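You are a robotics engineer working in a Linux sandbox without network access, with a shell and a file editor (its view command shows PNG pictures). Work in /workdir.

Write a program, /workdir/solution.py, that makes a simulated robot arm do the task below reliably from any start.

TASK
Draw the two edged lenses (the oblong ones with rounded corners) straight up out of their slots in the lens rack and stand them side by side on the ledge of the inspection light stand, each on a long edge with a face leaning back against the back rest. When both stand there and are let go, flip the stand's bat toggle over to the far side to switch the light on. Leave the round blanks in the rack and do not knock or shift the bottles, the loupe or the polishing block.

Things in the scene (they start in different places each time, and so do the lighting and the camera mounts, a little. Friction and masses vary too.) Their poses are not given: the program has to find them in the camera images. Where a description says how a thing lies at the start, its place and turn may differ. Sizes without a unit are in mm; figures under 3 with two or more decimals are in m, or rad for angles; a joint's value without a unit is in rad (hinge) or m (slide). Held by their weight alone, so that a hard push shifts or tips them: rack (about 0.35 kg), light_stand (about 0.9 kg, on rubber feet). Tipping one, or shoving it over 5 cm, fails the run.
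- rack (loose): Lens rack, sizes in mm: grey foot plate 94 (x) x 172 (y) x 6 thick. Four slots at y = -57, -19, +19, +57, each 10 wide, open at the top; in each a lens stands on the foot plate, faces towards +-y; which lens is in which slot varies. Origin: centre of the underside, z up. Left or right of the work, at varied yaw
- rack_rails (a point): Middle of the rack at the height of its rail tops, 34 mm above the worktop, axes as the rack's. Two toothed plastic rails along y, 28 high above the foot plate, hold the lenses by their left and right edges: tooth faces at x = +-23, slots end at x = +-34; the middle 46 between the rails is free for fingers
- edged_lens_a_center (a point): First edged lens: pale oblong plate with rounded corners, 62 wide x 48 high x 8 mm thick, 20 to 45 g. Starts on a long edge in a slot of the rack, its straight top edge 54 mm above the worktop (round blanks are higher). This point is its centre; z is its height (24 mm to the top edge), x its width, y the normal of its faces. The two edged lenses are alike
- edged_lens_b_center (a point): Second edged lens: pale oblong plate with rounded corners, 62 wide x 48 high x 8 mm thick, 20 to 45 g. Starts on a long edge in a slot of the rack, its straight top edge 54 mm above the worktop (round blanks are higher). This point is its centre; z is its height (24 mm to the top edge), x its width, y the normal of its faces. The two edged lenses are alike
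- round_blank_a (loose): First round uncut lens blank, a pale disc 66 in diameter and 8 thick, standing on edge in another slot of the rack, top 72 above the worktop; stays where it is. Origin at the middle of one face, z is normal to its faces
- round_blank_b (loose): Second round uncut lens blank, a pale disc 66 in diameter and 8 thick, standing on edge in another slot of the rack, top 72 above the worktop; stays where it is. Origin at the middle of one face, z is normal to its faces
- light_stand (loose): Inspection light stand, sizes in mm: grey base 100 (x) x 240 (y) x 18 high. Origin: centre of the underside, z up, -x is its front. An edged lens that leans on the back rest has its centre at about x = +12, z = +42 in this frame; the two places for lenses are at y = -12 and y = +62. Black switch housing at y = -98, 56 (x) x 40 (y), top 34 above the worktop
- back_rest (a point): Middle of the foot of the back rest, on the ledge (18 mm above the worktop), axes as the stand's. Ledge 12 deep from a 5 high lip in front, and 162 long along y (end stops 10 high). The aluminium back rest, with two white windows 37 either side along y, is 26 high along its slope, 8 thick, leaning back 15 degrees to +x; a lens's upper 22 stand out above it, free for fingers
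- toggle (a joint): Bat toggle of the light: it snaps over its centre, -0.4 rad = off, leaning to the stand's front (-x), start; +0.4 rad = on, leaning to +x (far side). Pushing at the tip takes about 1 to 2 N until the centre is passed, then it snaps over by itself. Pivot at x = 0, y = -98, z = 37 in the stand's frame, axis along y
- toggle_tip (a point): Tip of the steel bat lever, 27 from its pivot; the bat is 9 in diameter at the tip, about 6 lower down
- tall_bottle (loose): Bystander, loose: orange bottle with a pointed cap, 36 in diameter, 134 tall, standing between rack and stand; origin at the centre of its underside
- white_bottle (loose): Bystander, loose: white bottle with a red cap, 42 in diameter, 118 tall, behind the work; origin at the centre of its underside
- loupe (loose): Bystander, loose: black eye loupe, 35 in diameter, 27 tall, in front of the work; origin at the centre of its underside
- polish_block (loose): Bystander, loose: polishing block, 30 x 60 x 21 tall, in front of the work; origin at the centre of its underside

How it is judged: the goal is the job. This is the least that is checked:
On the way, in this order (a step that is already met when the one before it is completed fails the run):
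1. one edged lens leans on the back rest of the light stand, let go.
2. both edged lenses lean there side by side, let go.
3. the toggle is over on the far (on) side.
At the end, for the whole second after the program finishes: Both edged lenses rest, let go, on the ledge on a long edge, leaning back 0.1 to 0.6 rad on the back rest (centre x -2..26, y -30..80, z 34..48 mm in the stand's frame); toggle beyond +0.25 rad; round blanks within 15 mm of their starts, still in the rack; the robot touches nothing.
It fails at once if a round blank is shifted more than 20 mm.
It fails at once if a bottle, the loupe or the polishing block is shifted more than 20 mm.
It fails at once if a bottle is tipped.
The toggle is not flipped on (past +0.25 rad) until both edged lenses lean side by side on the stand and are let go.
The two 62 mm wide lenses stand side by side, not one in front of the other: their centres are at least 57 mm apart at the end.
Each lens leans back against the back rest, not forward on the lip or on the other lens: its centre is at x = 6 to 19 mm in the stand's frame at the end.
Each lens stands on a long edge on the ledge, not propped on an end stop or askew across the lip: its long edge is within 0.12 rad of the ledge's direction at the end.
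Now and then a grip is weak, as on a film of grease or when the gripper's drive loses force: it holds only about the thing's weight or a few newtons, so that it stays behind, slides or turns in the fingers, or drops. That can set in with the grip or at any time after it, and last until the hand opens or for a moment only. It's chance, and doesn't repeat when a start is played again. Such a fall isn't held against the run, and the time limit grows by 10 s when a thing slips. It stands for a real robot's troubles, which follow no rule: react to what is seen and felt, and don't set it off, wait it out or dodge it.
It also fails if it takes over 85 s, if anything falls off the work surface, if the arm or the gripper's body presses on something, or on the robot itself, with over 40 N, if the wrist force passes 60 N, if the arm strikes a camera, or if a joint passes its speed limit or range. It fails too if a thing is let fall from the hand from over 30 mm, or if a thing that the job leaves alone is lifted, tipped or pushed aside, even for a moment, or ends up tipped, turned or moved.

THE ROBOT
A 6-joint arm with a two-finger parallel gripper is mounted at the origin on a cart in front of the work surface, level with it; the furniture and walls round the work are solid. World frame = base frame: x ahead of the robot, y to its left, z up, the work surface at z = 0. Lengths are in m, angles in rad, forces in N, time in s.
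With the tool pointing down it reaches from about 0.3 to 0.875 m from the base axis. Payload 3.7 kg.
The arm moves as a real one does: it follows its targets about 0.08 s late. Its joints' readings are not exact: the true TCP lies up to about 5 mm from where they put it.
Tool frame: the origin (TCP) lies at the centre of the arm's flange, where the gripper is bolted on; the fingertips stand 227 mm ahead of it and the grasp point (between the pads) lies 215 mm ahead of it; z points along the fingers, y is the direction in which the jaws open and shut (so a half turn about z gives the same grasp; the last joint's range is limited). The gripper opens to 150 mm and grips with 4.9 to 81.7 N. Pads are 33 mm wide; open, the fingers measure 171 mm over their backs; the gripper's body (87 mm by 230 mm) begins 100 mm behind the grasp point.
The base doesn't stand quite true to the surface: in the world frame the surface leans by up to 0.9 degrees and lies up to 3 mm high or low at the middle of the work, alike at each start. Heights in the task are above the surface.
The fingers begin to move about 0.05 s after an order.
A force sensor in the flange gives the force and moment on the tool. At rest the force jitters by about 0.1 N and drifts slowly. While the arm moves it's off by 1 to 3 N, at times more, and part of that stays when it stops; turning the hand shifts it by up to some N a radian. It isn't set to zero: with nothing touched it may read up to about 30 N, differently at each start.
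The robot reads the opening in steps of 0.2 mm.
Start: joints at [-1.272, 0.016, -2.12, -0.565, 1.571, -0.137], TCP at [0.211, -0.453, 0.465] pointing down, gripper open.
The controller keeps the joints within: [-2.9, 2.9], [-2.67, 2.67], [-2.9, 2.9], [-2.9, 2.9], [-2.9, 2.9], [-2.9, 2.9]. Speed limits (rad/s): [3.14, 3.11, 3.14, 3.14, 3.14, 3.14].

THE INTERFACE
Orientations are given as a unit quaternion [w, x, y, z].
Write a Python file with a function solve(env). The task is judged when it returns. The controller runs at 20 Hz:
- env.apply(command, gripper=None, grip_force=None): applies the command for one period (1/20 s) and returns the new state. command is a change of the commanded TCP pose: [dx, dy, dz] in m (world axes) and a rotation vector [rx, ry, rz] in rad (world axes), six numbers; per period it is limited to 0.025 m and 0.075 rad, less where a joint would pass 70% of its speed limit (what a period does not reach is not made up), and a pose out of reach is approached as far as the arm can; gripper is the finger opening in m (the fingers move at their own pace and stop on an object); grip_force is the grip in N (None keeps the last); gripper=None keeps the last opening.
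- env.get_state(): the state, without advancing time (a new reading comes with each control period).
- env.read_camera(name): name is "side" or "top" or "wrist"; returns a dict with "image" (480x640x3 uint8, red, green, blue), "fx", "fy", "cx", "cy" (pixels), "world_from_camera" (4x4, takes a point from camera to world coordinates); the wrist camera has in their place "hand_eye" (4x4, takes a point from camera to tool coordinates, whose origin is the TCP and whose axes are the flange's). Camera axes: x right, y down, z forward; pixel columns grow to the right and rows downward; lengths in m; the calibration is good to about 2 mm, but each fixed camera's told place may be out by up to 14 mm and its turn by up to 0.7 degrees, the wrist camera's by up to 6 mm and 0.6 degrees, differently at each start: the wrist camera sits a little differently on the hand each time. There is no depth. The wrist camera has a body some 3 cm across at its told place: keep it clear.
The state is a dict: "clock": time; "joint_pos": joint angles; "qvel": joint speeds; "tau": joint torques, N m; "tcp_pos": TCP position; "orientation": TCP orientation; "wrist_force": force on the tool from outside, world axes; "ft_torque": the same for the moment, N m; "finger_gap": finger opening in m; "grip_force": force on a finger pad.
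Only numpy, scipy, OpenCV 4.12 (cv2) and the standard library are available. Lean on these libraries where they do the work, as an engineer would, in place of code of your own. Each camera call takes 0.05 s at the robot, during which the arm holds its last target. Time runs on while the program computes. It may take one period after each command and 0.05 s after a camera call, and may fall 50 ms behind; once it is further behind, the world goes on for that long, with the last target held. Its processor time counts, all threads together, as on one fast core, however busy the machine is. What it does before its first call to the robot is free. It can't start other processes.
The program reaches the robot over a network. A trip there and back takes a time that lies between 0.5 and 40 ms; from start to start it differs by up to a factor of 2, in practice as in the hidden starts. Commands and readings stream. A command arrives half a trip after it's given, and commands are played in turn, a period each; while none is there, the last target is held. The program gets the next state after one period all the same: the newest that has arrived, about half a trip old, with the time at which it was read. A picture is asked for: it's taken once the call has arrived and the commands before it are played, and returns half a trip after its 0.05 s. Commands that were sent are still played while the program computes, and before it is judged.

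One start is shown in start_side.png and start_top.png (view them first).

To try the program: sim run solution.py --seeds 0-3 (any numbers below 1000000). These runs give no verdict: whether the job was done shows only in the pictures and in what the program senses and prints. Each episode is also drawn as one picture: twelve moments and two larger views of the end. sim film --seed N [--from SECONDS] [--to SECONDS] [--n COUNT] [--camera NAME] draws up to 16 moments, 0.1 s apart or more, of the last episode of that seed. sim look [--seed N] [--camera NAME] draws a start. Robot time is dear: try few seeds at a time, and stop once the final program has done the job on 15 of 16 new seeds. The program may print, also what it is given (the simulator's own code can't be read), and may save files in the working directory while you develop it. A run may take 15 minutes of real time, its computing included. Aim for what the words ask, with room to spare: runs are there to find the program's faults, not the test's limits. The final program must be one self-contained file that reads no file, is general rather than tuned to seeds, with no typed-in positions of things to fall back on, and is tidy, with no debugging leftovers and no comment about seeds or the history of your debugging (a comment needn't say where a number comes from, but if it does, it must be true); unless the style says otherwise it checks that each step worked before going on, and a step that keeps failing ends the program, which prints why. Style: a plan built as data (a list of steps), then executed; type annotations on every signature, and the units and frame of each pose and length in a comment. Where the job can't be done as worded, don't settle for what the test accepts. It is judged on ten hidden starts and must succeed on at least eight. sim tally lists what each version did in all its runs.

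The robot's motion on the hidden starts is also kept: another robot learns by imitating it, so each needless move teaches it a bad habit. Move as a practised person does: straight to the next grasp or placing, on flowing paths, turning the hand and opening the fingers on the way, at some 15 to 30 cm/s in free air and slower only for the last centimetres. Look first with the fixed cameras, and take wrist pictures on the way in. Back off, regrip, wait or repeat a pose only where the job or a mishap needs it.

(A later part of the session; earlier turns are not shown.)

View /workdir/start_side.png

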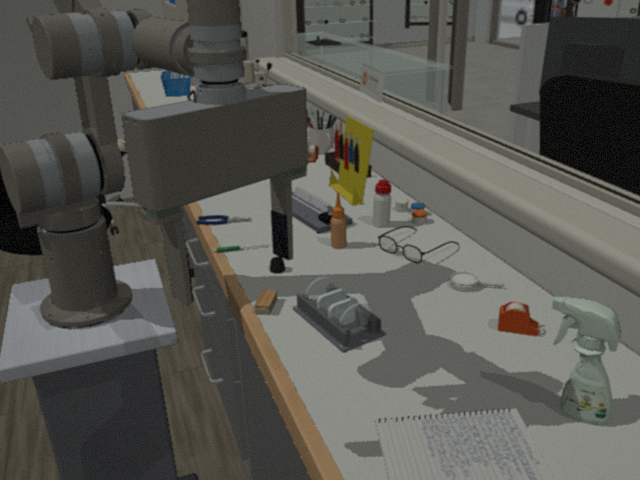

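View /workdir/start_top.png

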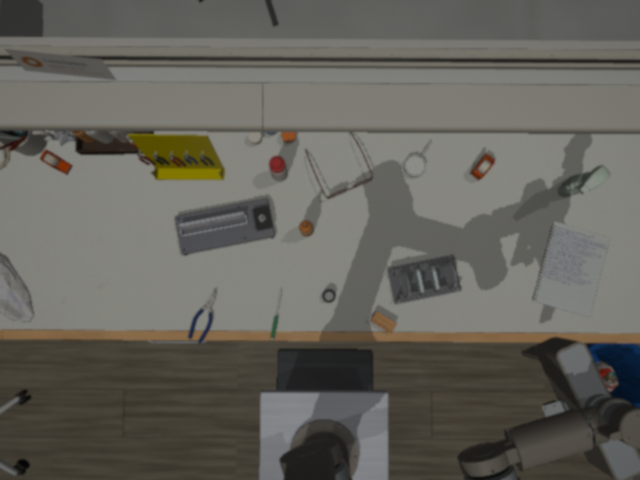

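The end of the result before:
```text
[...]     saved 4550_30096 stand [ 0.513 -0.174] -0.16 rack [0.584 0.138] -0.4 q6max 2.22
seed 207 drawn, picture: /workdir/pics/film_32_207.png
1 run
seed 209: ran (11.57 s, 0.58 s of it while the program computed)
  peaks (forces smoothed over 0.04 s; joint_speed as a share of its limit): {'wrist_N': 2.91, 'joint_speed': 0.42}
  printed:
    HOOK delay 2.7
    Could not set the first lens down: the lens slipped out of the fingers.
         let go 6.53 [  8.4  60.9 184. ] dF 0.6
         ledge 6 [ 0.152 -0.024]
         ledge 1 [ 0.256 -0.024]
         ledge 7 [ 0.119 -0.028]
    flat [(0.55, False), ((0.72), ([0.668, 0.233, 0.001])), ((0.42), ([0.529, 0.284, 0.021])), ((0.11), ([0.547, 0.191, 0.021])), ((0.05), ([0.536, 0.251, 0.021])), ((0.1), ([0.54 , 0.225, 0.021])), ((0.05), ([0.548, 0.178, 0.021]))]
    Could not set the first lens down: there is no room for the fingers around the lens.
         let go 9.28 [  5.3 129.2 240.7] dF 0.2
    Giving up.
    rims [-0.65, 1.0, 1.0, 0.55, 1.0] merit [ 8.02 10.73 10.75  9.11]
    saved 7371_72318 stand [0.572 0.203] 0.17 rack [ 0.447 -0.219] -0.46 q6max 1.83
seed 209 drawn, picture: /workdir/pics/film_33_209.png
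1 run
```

```bash
cd /workdir && cat -n solution.py | sed -n 1,520p
```

```bash
cd /workdir && cat -n solution.py | sed -n '521,$p'; cat wrap.py hook.py; sim tally
```

```text
     1	"""Stand the two edged lenses on the inspection light stand and switch its light on.
     2	
     3	Lengths are in m and angles in rad unless a comment says mm. A pose is a 4x4 matrix; `a_b` or
     4	"b in a" takes points from frame b to frame a. Frames: world, rack, stand and tool as in the task;
     5	hand = the tool frame moved out to the fingertips; camera = x right, y down, z forward.
     6	"""
     7	import itertools
     8	from collections import Counter
     9	from dataclasses import dataclass, field
    10	from functools import cached_property, partial
    11	from typing import Any, Callable, NamedTuple, Sequence
    12	
    13	import cv2
    14	import numpy as np
    15	from numpy.linalg import inv, norm
    16	from scipy.interpolate import CubicSpline
    17	from scipy.spatial.transform import Rotation
    18	
    19	Array = np.ndarray
    20	Vector = Sequence[float] | Array
    21	
    22	PERIOD = 0.05  # s
    23	FINGERTIP = 0.227  # m along the tool's z
    24	FAST, NEAR, CREEP = 0.27, 0.08, 0.02  # m/s: free air, last centimetres, touching down
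    25	TURN_RATE = 1.2  # rad/s
    26	GRIP = 12.0  # N
    27	OPEN = 0.026  # m, opening that puts each finger midway between two lenses in the rack
    28	SLOTS = (-0.057, -0.019, 0.019, 0.057)  # m, y in the rack frame
    29	HALF_HEIGHT = 0.024  # m, of an edged lens
    30	WIDTH, THICKNESS = 0.062, 0.008  # m, of an edged lens
    31	TOUCH = 3.5  # N
    32	PLACE_PLAY = 0.008  # m along the ledge by which a lens may miss its place
    33	LEANING = np.radians(range(14, 25, 2))  # rad, leans that a lens can have on the back rest
    34	LENS_SEEN, LENS_FOUND = 0.3, 0.38  # least lens_match for a lens where expected, and in a search
    35	TRIES = 4  # failures with one lens, or with the toggle, that end the program
    36	TRAVEL, CARRY = 0.165, 0.2  # m, world z of the fingertips over the bottles: empty, with a lens
    37	SLANT = np.radians(8)  # rad, of the hand towards the robot: keeps its body off what stands behind
    38	LEDGE = (0.0035, 0.018)  # m, x and z of the middle of the ledge in the stand frame
    39	TOGGLE = np.array([0.0, -0.098, 0.037])  # m, the toggle's pivot in the stand frame
    40	
    41	
    42	class StepFailed(Exception):
    43	    """A step did not have its effect."""
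    44	
    45	
    46	class LensLost(StepFailed):
    47	    """A lens is out of reach of any further try."""
    48	
    49	
    50	# ---------------------------------------------------------------- geometry
    51	
    52	def pose(shift: Vector = (0, 0, 0), turn: Vector = (0, 0, 0)) -> Array:
    53	    """Pose from a position (m) and a rotation vector (rad), both in the parent frame."""
    54	    matrix = np.eye(4)
    55	    matrix[:3, :3] = cv2.Rodrigues(np.array(turn, float))[0]
    56	    matrix[:3, 3] = shift
    57	    return matrix
    58	
    59	
    60	def rotvec(matrix: Array) -> Array:
    61	    """Rotation vector (rad) of a pose or a rotation matrix."""
    62	    return Rotation.from_matrix(matrix[:3, :3]).as_rotvec()
    63	
    64	
    65	def moved(a_b: Array, points: Vector) -> Array:
    66	    """Points (m) of frame b, in frame a."""
    67	    return np.asarray(points) @ a_b[:3, :3].T + a_b[:3, 3]
    68	
    69	
    70	def raised(world_frame: Array, height: float) -> Array:
    71	    """A pose in the world moved up by `height` (m)."""
    72	    return pose((0, 0, height)) @ world_frame
    73	
    74	
    75	def heading(frame: Array) -> float:
    76	    """Direction (rad) of a frame's x axis about its parent's z."""
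    77	    return float(np.arctan2(frame[1, 0], frame[0, 0]))
    78	
    79	
    80	def tool_pose(state: dict) -> Array:
    81	    """Tool in the world, as read."""
    82	    return pose(state["tcp_pos"], Rotation.from_quat(np.roll(state["orientation"], -1)).as_rotvec())
    83	
    84	
    85	TOOL_HAND = pose((0, 0, FINGERTIP))
    86	DOWN = pose(turn=(np.pi, 0, 0))  # hand pointing down, jaws along the parent's y
    87	HALF_TURN = pose(turn=(0, 0, np.pi))
    88	GRIP_POINT = pose((0, 0, 0.009))  # the fingertips in a gripped lens's frame, 15 mm below its top
    89	
    90	
    91	# ---------------------------------------------------------------- shapes
    92	
    93	class Box(NamedTuple):
    94	    """One block of a thing's shape."""
    95	    cube: Array  # 4x4, takes the cube [-1, 1]^3 to the thing's frame (m)
    96	    shade: int | None  # 1 lighter than its surroundings, -1 darker, 0 either, None only hides
    97	
    98	
    99	class Outline(NamedTuple):
   100	    """Samples along visible edges, in the frame of the thing they belong to."""
   101	    points: Array  # m
   102	    normals: Array  # outward, square to the edge and the line of sight
   103	    shades: Array  # as in Box
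   104	
   105	
   106	def box(x: Vector, y: Vector, z: Vector, shade: int | None = None, frame: Array = np.eye(4)) -> Box:
   107	    """Block between the given limits (mm) along the axes of `frame`."""
   108	    limits = np.sort(np.array([x, y, z], float)) / 1000
   109	    cube = np.diag([*np.ptp(limits, axis=1) / 2, 1.0])
   110	    cube[:3, 3] = limits.mean(axis=1)
   111	    return Box(frame @ cube, shade)
   112	
   113	
   114	# Limits in mm, in each thing's frame; blocks with rounded edges are given at their apparent size.
   115	RACK = [
   116	    box((-46.7, 46.7), (-85.3, 85.3), (0, 6), -1),
   117	    *(box((s * 34, s * 38.7), (-80, 80), (6, 34), 0) for s in (-1, 1)),
   118	    *(box((s * 23, s * 34), (y - 14, y + 14), (6, 34), 0) for s in (-1, 1) for y in (-38, 0, 38)),
   119	    *(box((-31, 31), (1000 * y - 5, 1000 * y + 5), (6, 68)) for y in SLOTS),
   120	]
   121	STAND = [
   122	    box((-49.9, 49.9), (-119.7, 119.7), (1, 13.6), -1),  # base
   123	    box((-27.8, 27.8), (-117.5, -78), (18, 30.3), -1),  # switch housing
   124	    box((-5.5, -2.5), (-56, 106), (18, 23), 1),  # lip
   125	    *(box((-5.5, 15), y, (18, 28), 1) for y in ((-58.5, -56.5), (106.5, 108.5))),  # end stops
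   126	    box((0, 7.6), (-81, 81), (0, 26), 1, pose((0.0097, 0.025, 0.018), (0, np.radians(15), 0))),
   127	]
   128	# Edges of a finger: two ends (mm in the tool frame, y from the pad's face), outward side, samples.
   129	FINGER_EDGES = (
   130	    ((15.4, 10.1, 225), (15.4, 12.5, 125), (0, 1, 0), 30),
   131	    ((15.4, 4.5, 228.1), (15.4, 9, 228.1), (1, 0, 0), 4),
   132	    ((12, 0, 225.3), (-11, 0, 225.3), (0, -1, 0), 12),
   133	    ((-15, 0, 222), (-15, 0, 172), (0, -1, 0), 20),
   134	    ((14.8, 2.7, 222), (14.8, 2.7, 166), (0, 1, 0), 12),
   135	    ((12, 2.7, 162.3), (-9, 2.7, 162.3), (0, 1, 0), 8),
   136	    ((15.7, -50, 115), (15.7, -2, 115), (1, 0, 0), 8),  # the gripper's body between the fingers
   137	)
   138	
   139	
   140	def lens_edges() -> Outline:
   141	    """Both faces' edges of an edged lens in its own frame; the normals are those of its rim."""
   142	    radius = 0.012  # m, of the corners
   143	    core = np.array([0.031, 0, 0.024]) - (radius, 0, radius)
   144	    angles = np.arange(0.5, 20) * np.pi / 10
   145	    normals = [(np.cos(angle), 0, np.sin(angle)) for angle in angles]
   146	    spots = list(np.sign(normals))
   147	    for side in (-1, 1):
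   148	        spots += [(t, 0, side) for t in np.linspace(-1, 1, 11)]
   149	        spots += [(side, 0, t) for t in np.linspace(-1, 1, 7)]
   150	        normals += [(0, 0, side)] * 11 + [(side, 0, 0)] * 7
   151	    ring = np.array(spots) * core + radius * np.array(normals)
   152	    points = np.vstack([ring - (0, 0.004, 0), ring + (0, 0.004, 0)])
   153	    return Outline(points, np.array(normals * 2), np.zeros(len(points)))
   154	
   155	
   156	LENS = lens_edges()
   157	
   158	
   159	def finger_outline(gap: float, eye: Array) -> Outline:
   160	    """The fingers' edges in the tool frame at an opening (m), seen from `eye` (m, tool frame)."""
   161	    points, normals = [], []
   162	    for side, (start, end, outward, count) in itertools.product((-1, 1), FINGER_EDGES):
   163	        line = np.linspace(start, end, count) / 1000 + (0, gap / 2, 0)
   164	        normal = np.cross(line[-1] - line[0], line[0] - eye)
   165	        normal *= np.sign(normal @ outward) / norm(normal)
   166	        line = line[line[:, 1] > 0]
   167	        points.append(line * (1, side, 1))
   168	        normals.append(np.tile(normal * (1, side, 1), (len(line), 1)))
   169	    return Outline(np.vstack(points), np.vstack(normals), -np.ones(sum(map(len, points))))
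   170	
   171	
   172	def gripper_blocks(gap: float) -> list[Box]:
   173	    """What the gripper hides from the wrist camera, in the tool frame, at an opening (m)."""
   174	    half = 500 * gap  # mm
   175	    fingers = [box((-17, 17), (s * (half - 1.5), s * (half + 13)), (115, 230)) for s in (-1, 1)]
   176	    return [*fingers, box((-40, 19), (-115, 115), (40, 115))]
   177	
   178	
   179	def hidden(points: Array, eye: Array, shape: list[Box]) -> Array:
   180	    """Which points (m) have a block between them and `eye`; all in one frame."""
   181	    back = inv([block.cube for block in shape])
   182	    start = points @ back[:, :3, :3].transpose(0, 2, 1) + back[:, None, :3, 3]
   183	    ray = (back[:, :3, :3] @ eye + back[:, :3, 3])[:, None] - start + 1e-12
   184	    low, high = (-1 - start) / ray, (1 - start) / ray
   185	    enter, leave = np.minimum(low, high).max(axis=2), np.maximum(low, high).min(axis=2)
   186	    return ((leave > np.maximum(enter, 0.002) + 0.002) & (enter < 1)).any(axis=0)
   187	
   188	
   189	def silhouette(shape: list[Box], eye: Array) -> Outline:
   190	    """Every block's silhouette from `eye` (m, the shape's frame), sampled each 3 mm."""
   191	    points, normals, shades = [], [], []
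   192	    for cube, shade in shape:
   193	        local_eye = moved(inv(cube), eye)
   194	        for axis, side_i, side_j in itertools.product(range(3), (-1, 1), (-1, 1)):
   195	            i, j = (axis + 1) % 3, (axis + 2) % 3
   196	            if shade is None or (side_i * local_eye[i] > 1) == (side_j * local_eye[j] > 1):
   197	                continue
   198	            half = norm(cube[:3, axis])
   199	            if half < 0.005 or abs(cube[2, axis]) > 0.9 * half:
   200	                continue
   201	            out = side_i * cube[:3, i] + side_j * cube[:3, j]
   202	            along = cube[:3, axis] / half
   203	            sight = cube[:3, 3] + out - eye
   204	            normal = np.cross(along, sight)
   205	            steps = np.arange(0.003 - half, half - 0.002, 0.003)
   206	            points.append(eye + sight + np.outer(steps, along))
   207	            normals.append(np.tile(normal * np.sign(normal @ out) / norm(normal), (len(steps), 1)))
   208	            shades += [shade] * len(steps)
   209	    return Outline(np.vstack(points), np.vstack(normals), np.array(shades))
   210	
   211	
   212	# ---------------------------------------------------------------- vision
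   213	
   214	class Picture:
   215	    """One camera image and the camera's pose in the world when it was taken."""
   216	
   217	    def __init__(self, shot: dict, world_camera: Array) -> None:
   218	        self.colour = shot["image"]
   219	        grey = cv2.cvtColor(self.colour, cv2.COLOR_RGB2GRAY).astype(np.float32)
   220	        self.grey = cv2.GaussianBlur(grey, (0, 0), 0.6)
   221	        self.matrix = np.array([[shot["fx"], 0, shot["cx"]], [0, shot["fy"], shot["cy"]], [0, 0, 1]])
   222	        self.world_camera = world_camera
   223	        self.clear = np.pad(np.ones(np.subtract(grey.shape, 8), np.float32), 4)  # 0 where covered
   224	
   225	    def cover(self, camera_cube: Array) -> None:
   226	        """Mark the pixels of a block (its cube in the camera frame) as showing nothing of use."""
   227	        corners = moved(camera_cube, list(itertools.product((-1, 1), repeat=3)))
   228	        cv2.fillConvexPoly(self.clear, cv2.convexHull(self.project(corners).astype(np.int32)), 0)
   229	
   230	    def project(self, points: Array) -> Array:
   231	        """Pixels of points (m, camera frame)."""
   232	        scaled = points @ self.matrix.T
   233	        return scaled[..., :2] / scaled[..., 2:]
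   234	
   235	    def at(self, pixels: Array) -> Array:
   236	        """Grey levels at a 2-D array of pixels."""
   237	        return cv2.remap(self.grey, pixels.astype(np.float32), None, cv2.INTER_LINEAR,
   238	                         borderMode=cv2.BORDER_REPLICATE)
   239	
   240	    def shows(self, points: Array) -> Array:
   241	        """Which points (m, camera frame) are inside the image and not covered."""
   242	        return cv2.remap(self.clear, self.project(points)[None].astype(np.float32), None,
   243	                         cv2.INTER_NEAREST)[0] > 0
   244	
   245	    def plan(self, layer: Array, world_plane: Array, cell: float, size: int) -> tuple[Array, Array]:
   246	        """An image layer seen square on to a plane: rows along its x, columns along its y, `cell` m each.
   247	
   248	        Also returns the 4x3 matrix from (column, row, 1) to the world.
   249	        """
   250	        corner = world_plane @ pose((-size * cell / 2, -size * cell / 2, 0))
   251	        to_world = corner[:, [1, 0, 3]] * (cell, cell, 1)
   252	        to_image = self.matrix @ inv(self.world_camera)[:3] @ to_world
   253	        flags = cv2.INTER_LINEAR | cv2.WARP_INVERSE_MAP
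   254	        return cv2.warpPerspective(layer, to_image, (size, size), flags=flags), to_world
   255	
   256	    def outline(self, camera_thing: Array, shape: list[Box]) -> Outline:
   257	        """The visible part of a shape's silhouette."""
   258	        eye = inv(camera_thing)[:3, 3]
   259	        edges = silhouette(shape, eye)
   260	        seen = self.shows(moved(camera_thing, edges.points)) & ~hidden(edges.points, eye, shape)
   261	        return Outline(*(part[seen] for part in edges))
   262	
   263	    def nearest_edges(self, camera_thing: Array, edges: Outline, reach: float) -> tuple[Array, ...]:
   264	        """Per sample: the image edge within `reach` px across it, its direction and a weight."""
   265	        pixels = self.project(moved(camera_thing, edges.points))
   266	        across = (edges.normals @ camera_thing[:3, :3].T)[:, :2]
   267	        across /= norm(across, axis=1, keepdims=True)
   268	        offsets = np.arange(-reach - 1, reach + 1.01, 0.5)
   269	        scan = pixels[:, None] + offsets[:, None] * across[:, None]
   270	        along = (across[:, ::-1] * (1, -1))[:, None]
   271	        profile = np.mean([self.at(scan + step * along) for step in (-2, 0, 2)], axis=0)
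   272	        slope, shades = profile[:, 2:] - profile[:, :-2], edges.shades[:, None]
   273	        slope = np.where(shades == 0, abs(slope), -shades * slope)
   274	        left, middle, right = slope[:, :-2], slope[:, 1:-1], slope[:, 2:]
   275	        merit = (middle >= left) & (middle > right) & (middle > 1.5)
   276	        merit = merit * np.minimum(middle / (profile[:, 2:-2] + 10), 0.12)
< truncated lines 277-280 >
...)[best] / bend, -0.25, 0.25)
   281	        weight = (merit[best] > 0) * np.minimum(middle[best] / 5, 1)
   282	        return pixels + offset[:, None] * across, across, weight
   283	
   284	    def slide(self, camera_thing: Array, edges: Outline, reach: int) -> Array:
   285	        """The pose moved across the image, by up to `reach` px, to where the outline fits best."""
   286	        logs = np.log(cv2.GaussianBlur(self.grey, (0, 0), 1.2) + 10)
   287	        slope_u, slope_v = (np.pad(cv2.Sobel(logs, -1, u, 1 - u) / 8, reach) for u in (1, 0))
   288	        pixels = self.project(moved(camera_thing, edges.points)).round().astype(int)
   289	        across = (edges.normals @ camera_thing[:3, :3].T).astype(np.float32)
   290	        size = 2 * reach + 1
   291	        score = np.zeros((size, size), np.float32)
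   292	        for (u, v), (du, dv, _), shade in zip(pixels, across, edges.shades.tolist()):
   293	            window = np.s_[v:v + size, u:u + size]
   294	            slope = du * slope_u[window] + dv * slope_v[window]
   295	            score += np.minimum(np.maximum(-shade * slope, 0) if shade else abs(slope), 0.04)
   296	        shift = np.subtract(cv2.minMaxLoc(score)[3], reach) * camera_thing[2, 3] / self.matrix[0, 0]
   297	        return pose((*shift, 0)) @ camera_thing
   298	
   299	
   300	def fit_pose(views: Sequence[tuple[Picture, Outline]], guess: Array, spread: Vector,
   301	             reaches: Vector) -> tuple[Array, float]:
   302	    """Thing in the camera that lays outlines on image edges, and the share of samples that agree.
   303	
   304	    `spread` is the doubt of the guess along (m) and about (rad) the thing's axes; `reaches` are
   305	    the search distances (px) of the successive rounds.
   306	    """
   307	    picture, found, prior = views[0][0], guess, np.diag(np.power(spread, -2.0))
   308	    points = np.vstack([edges.points for _, edges in views])
   309	    for reach in reaches:
   310	        matches = [view.nearest_edges(found, edges, reach) for view, edges in views]
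   311	        targets, across, weight = map(np.concatenate, zip(*matches))
   312	        for _ in range(3):
   313	            seen = moved(found, points)
   314	            miss = ((targets - picture.project(seen)) * across).sum(axis=1)
   315	            sight = np.c_[across, -(across * seen[:, :2]).sum(axis=1) / seen[:, 2]]
   316	            push = sight * picture.matrix[0, 0] / seen[:, 2:] @ found[:3, :3]
   317	            jacobian = np.c_[push, np.cross(points, push)]
   318	            weighted = jacobian.T * (weight / (1 + (4 * miss / reach) ** 2))
   319	            drift = inv(guess) @ found
   320	            step = np.linalg.solve(weighted @ jacobian + prior,
   321	                                   weighted @ miss - prior @ np.r_[drift[:3, 3], rotvec(drift)])
   322	            found = found @ pose(step[:3], step[3:])
   323	    return found, float(np.mean((weight > 0) & (abs(miss) < 1)))
   324	
   325	
   326	def find_slab(top: Picture, slab: Box, yaws: Array, dark: Box | None = None,
   327	              avoid: Array | None = None) -> Array:
   328	    """Pose in the world of a flat grey slab, searched for over the part of the worktop in reach.
   329	
   330	    `dark` is a black block on the slab; `avoid` is the pose of a thing already found.
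   331	    """
   332	    cell, size = 0.0025, 400  # m and count, cells of the plan view
   333	    logs = np.log(top.grey + 8)
   334	    half_x, half_y = np.round(np.diag(slab.cube)[:2] / cell).astype(int)
   335	    best_score, best = -np.inf, np.eye(4)
   336	    for yaw in yaws:
   337	        view, to_world = top.plan(logs, pose((0.5, 0, 0.008), (0, 0, yaw)), cell, size)
   338	        rows = cv2.blur(np.clip(cv2.Sobel(view, -1, 0, 1) / 4, -0.15, 0.15), (2 * half_y - 3, 1))
   339	        columns = cv2.blur(np.clip(cv2.Sobel(view, -1, 1, 0) / 4, -0.15, 0.15), (1, 2 * half_x - 3))
   340	        sides = [s * np.roll(slope, -s * half, axis) for s in (-1, 1)
   341	                 for slope, half, axis in ((rows, half_x, 0), (columns, half_y, 1))]
   342	        score = sum(sides) / 4 + np.minimum.reduce(sides)
   343	        if dark is not None:
   344	            level, offset = cv2.blur(view, (13, 19)), round(dark.cube[1, 3] / cell)
   345	            score += np.clip(np.roll(level, offset, 1) - np.roll(level, -offset, 1), -0.3, 0.3) / 2
   346	        allowed = np.zeros((size, size), np.uint8)
   347	        to_cells = inv(to_world[[0, 1, 3]])[:2]
   348	        reach = np.array([(0.3, -0.5, 1), (0.3, 0.5, 1), (0.74, 0.5, 1), (0.74, -0.5, 1)])
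   349	        cv2.fillConvexPoly(allowed, (reach @ to_cells.T).astype(np.int32), 1)
   350	        if avoid is not None:
   351	            cv2.circle(allowed, (to_cells @ avoid[[0, 1, 3], 3]).astype(int), int(0.12 / cell), 0, -1)
   352	        _, peak, _, where = cv2.minMaxLoc(score, allowed)
   353	        if peak > best_score:
   354	            best_score, best = peak, pose((*(to_world[:2] @ (*where, 1)), 0), (0, 0, yaw))
   355	    camera_slab = inv(top.world_camera) @ best
   356	    camera_slab, _ = fit_pose([(top, top.outline(camera_slab, [slab]))], camera_slab,
   357	                              (0.01, 0.01, 1e-4, 1e-4, 1e-4, 0.05), (3, 2))
   358	    return top.world_camera @ camera_slab
   359	
   360	
   361	def rim_levels(picture: Picture, world_lens: Array, offsets: Array) -> Array:
   362	    """Log grey levels along a lens's top edge: a row per offset (m) across it, if enough is seen."""
   363	    camera_rim = inv(picture.world_camera) @ world_lens @ pose((0, 0, HALF_HEIGHT))
   364	    line = np.outer(np.linspace(-0.02, 0.02, 25), (1, 0, 0))
   365	    line = line[picture.shows(moved(camera_rim, line))]
   366	    if len(line) < 6:
   367	        return np.zeros((len(offsets), 1))
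   368	    grid = line + np.outer(offsets, (0, 1, 0))[:, None]
   369	    return np.log(picture.at(picture.project(moved(camera_rim, grid))) + 5)
   370	
   371	
   372	def rim_match(picture: Picture, world_lens: Array) -> float:
   373	    """How well (up to 1) a pale straight band 8 mm wide shows within 2 mm of a lens's top edge."""
   374	    levels = rim_levels(picture, world_lens, np.linspace(-0.007, 0.007, 57))  # 4 rows a mm
   375	    rise = np.tanh((levels[8:] - levels[:-8]) / 0.08).mean(axis=1)
   376	    left, right = rise[:-32], -rise[32:]
   377	    return float((np.minimum(left, right) / 2 + (left + right) / 4).max())
   378	
   379	
   380	def lens_match(picture: Picture, world_lenses: Array, lengthwise: Vector = (1, 0, 0)) -> Array:
   381	    """How well (up to 1) an edged lens's outline shows at each of many poses in the world.
   382	
   383	    The edges that run `lengthwise` (a direction in the lens), which the ledge alone can mimic,
   384	    are judged apart from the others, and the worse of the two counts.
   385	    """
   386	    camera_lenses = inv(picture.world_camera) @ world_lenses
   387	    turns = camera_lenses[:, :3, :3].transpose(0, 2, 1)
   388	    points = LENS.points @ turns + camera_lenses[:, None, :3, 3]
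   389	    pixels = picture.project(points)
   390	
   391	    def in_image(directions: Array) -> Array:
   392	        """Unit image directions at the samples, as complex numbers, of directions in the lens."""
   393	        moves = (picture.project(points + 0.001 * directions @ turns) - pixels) @ (1, 1j)
   394	        return moves / abs(moves)
   395	
   396	    def sample(layer: Array) -> Array:
   397	        """An image layer's values at the samples."""
   398	        return cv2.remap(layer, pixels.astype(np.float32), None, cv2.INTER_LINEAR)
   399	
   400	    along = in_image(np.cross(LENS.normals, (0, 1, 0)))
   401	    logs = np.log(picture.colour.astype(np.float32) + 10)
   402	    evidence = 0.0
   403	    for mix, blur, scale in (((0.3, 0.6, 0.1), 1.0, 0.02), ((-0.5, 1, -0.5), 1.5, 0.008)):
   404	        layer = cv2.GaussianBlur(cv2.transform(logs, np.array([mix])), (0, 0), blur) / (8 * scale)
   405	        slope = (sample(cv2.Sobel(layer, -1, 1, 0)) + 1j * sample(cv2.Sobel(layer, -1, 0, 1))) / along
   406	        evidence = evidence + abs(slope.imag) - abs(slope.real)
   407	    rim_faces, side_faces = (((normals @ turns) * points).sum(axis=2) < 0
   408	                             for normals in (LENS.normals, LENS.points * (0, 1, 0)))
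   409	    facing, clear = rim_faces | side_faces, sample(picture.clear)
   410	    crosswise = abs((along / in_image(np.array([lengthwise]))).imag) > 0.45
   411	    return np.minimum(*((part * clear * np.tanh(evidence)).sum(axis=1)
   412	                        / (np.maximum((part * clear).sum(axis=1), 0.7 * part.sum(axis=1)) + 5)
   413	                        for part in (facing & crosswise, facing & ~crosswise)))
   414	
   415	
   416	def flat_lens_guesses(picture: Picture, world_plane: Array) -> list[Array]:
   417	    """Poses in the world, on a level plane near its origin, that look most like a lens's face."""
   418	    cell, size, half = 0.0015, 440, 28  # m, cells of the plan view, cells of half the template
   419	    view, to_world = picture.plan(np.log(picture.grey + 10), world_plane, cell, size)
   420	    clear, _ = picture.plan(cv2.erode(picture.clear, np.ones((5, 5))), world_plane, cell, size)
   421	    slope = (cv2.Sobel(view, -1, 0, 1) + 1j * cv2.Sobel(view, -1, 1, 0)) / 8
   422	    edges = clear * np.tanh(abs(slope) / 0.012) * np.exp(2j * np.angle(slope))
   423	    yaws, scores = np.radians(range(0, 180, 10)), []
   424	    for yaw in yaws:
   425	        spots, normals = (part[:, [0, 2]] @ (1, 1j) * np.exp(1j * yaw) for part in LENS[:2])
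   426	        template = np.zeros((2 * half + 1,) * 2, complex)
   427	        rows, columns = (np.round(half + part / cell).astype(int) for part in (spots.real, spots.imag))
   428	        template[rows, columns] = normals ** 2
   429	        scores.append(sum(cv2.filter2D(np.float32(part(edges)), -1, cv2.blur(part(template), (2, 2)))
   430	                          for part in (np.real, np.imag)))
   431	    best, guesses = np.max(scores, axis=0), []
   432	    for _ in range(6):
   433	        column, row = cv2.minMaxLoc(best)[3]
   434	        cv2.circle(best, (column, row), 10, 0, -1)
   435	        yaw = heading(world_plane) + yaws[np.argmax([score[row, column] for score in scores])]
   436	        guesses.append(pose(to_world[:3] @ (column, row, 1), (0, 0, yaw)))
   437	    return guesses
   438	
   439	
   440	def ball_match(picture: Picture, centre: Array, radius: float) -> float:
   441	    """How well (up to 1) a pale ball shows on a dark ground near a point (m, world)."""
   442	    seen = moved(inv(picture.world_camera), centre)
   443	    size = radius * picture.matrix[0, 0] / seen[2]  # px
   444	    angles = np.linspace(0, 2 * np.pi, 24, endpoint=False)
   445	    ring = np.c_[np.cos(angles), np.sin(angles)]
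   446	    centres = picture.project(seen) + np.array(list(itertools.product(range(-4, 5), repeat=2)))
   447	    inside, outside = (np.log(picture.at(centres[:, None] + (size + side) * ring) + 10)
   448	                       for side in (-2, 2))
   449	    return float(np.tanh((inside - outside) / 0.15).mean(axis=1).max())
   450	
   451	
   452	# ---------------------------------------------------------------- motion
   453	
   454	class Arm:
   455	    """Plays a path of hand poses in the world; moves laid over each other blend into one."""
   456	
   457	    def __init__(self, env: Any) -> None:
   458	        self.env = env
   459	        self.states = [env.get_state()]
   460	        self.hand = tool_pose(self.state) @ TOOL_HAND  # as commanded
   461	        self.path: list[Array] = []  # one hand pose per coming period
   462	        self.opening = self.state["finger_gap"]  # m, as commanded
   463	        self.holding = False  # whether a lens should be between the fingers
   464	
   465	    @property
   466	    def state(self) -> dict:
   467	        """The newest reading."""
   468	        return self.states[-1]
   469	
   470	    @property
   471	    def goal(self) -> Array:
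   472	        """Hand in the world at the end of the path."""
   473	        return self.path[-1] if self.path else self.hand
   474	
   475	    def glide(self, goal: Array, speed: float, ramp: float = 0.35) -> None:
   476	        """Start a straight move (m/s) to a hand pose in the world, easing in and out (s)."""
   477	        shift = goal[:3, 3] - self.goal[:3, 3]
   478	        turn = rotvec(goal[:3, :3] @ self.goal[:3, :3].T)
   479	        periods = max(1, round(max(norm(shift) / speed, norm(turn) / TURN_RATE) / PERIOD))
   480	        done = np.cumsum(np.convolve(np.ones(periods), np.hanning(round(ramp / PERIOD) + 3)[1:-1]))
   481	        self.path += [self.goal] * (len(done) - len(self.path))
   482	        for k, before in enumerate(self.path):
   483	            share = done[min(k, len(done) - 1)] / done[-1]
   484	            self.path[k] = pose(turn=share * turn) @ before
   485	            self.path[k][:3, 3] = before[:3, 3] + share * shift
   486	
   487	    def step(self) -> None:
   488	        """Play one period."""
   489	        before = self.hand @ inv(TOOL_HAND)
   490	        self.hand = self.path.pop(0) if self.path else self.hand
   491	        after = self.hand @ inv(TOOL_HAND)
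   492	        command = np.r_[after[:3, 3] - before[:3, 3], rotvec(after[:3, :3] @ before[:3, :3].T)]
   493	        self.states.append(self.env.apply(command, gripper=self.opening, grip_force=GRIP))
   494	        if self.holding and self.state["finger_gap"] < THICKNESS - 0.002:
   495	            self.holding = False
   496	            raise StepFailed("the lens slipped out of the fingers")
   497	
   498	    def halt(self) -> None:
   499	        """Drop the rest of the path, easing out over a few periods."""
   500	        self.path = self.path[:1]
   501	        if self.path:
   502	            stride = self.path[0][:3, 3] - self.hand[:3, 3]
   503	            self.path = [pose(share * stride) @ self.hand for share in (0.6, 0.9, 1.0)]
   504	
   505	    def follow(self, left: float = 0.0, until: Callable[[dict], bool] | None = None) -> bool:
   506	        """Play the path until `left` s remain; stop short, and say so, if a reading meets `until`."""
   507	        while len(self.path) > round(left / PERIOD):
   508	            self.step()
   509	            if until and until(self.state):
   510	                self.path = []
   511	                return True
   512	        return False
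   513	
   514	    def touch_down(self, depth: float) -> None:
   515	        """Finish a way down and creep on by up to `depth` (m), stopping at the first touch."""
   516	        self.follow(left=0.45)
   517	        free = np.mean([state["wrist_force"][2] for state in self.states[-6:]])  # N
   518	
   519	        def touches(state: dict) -> bool:
   520	            """Whether something pushes the hand up."""
```

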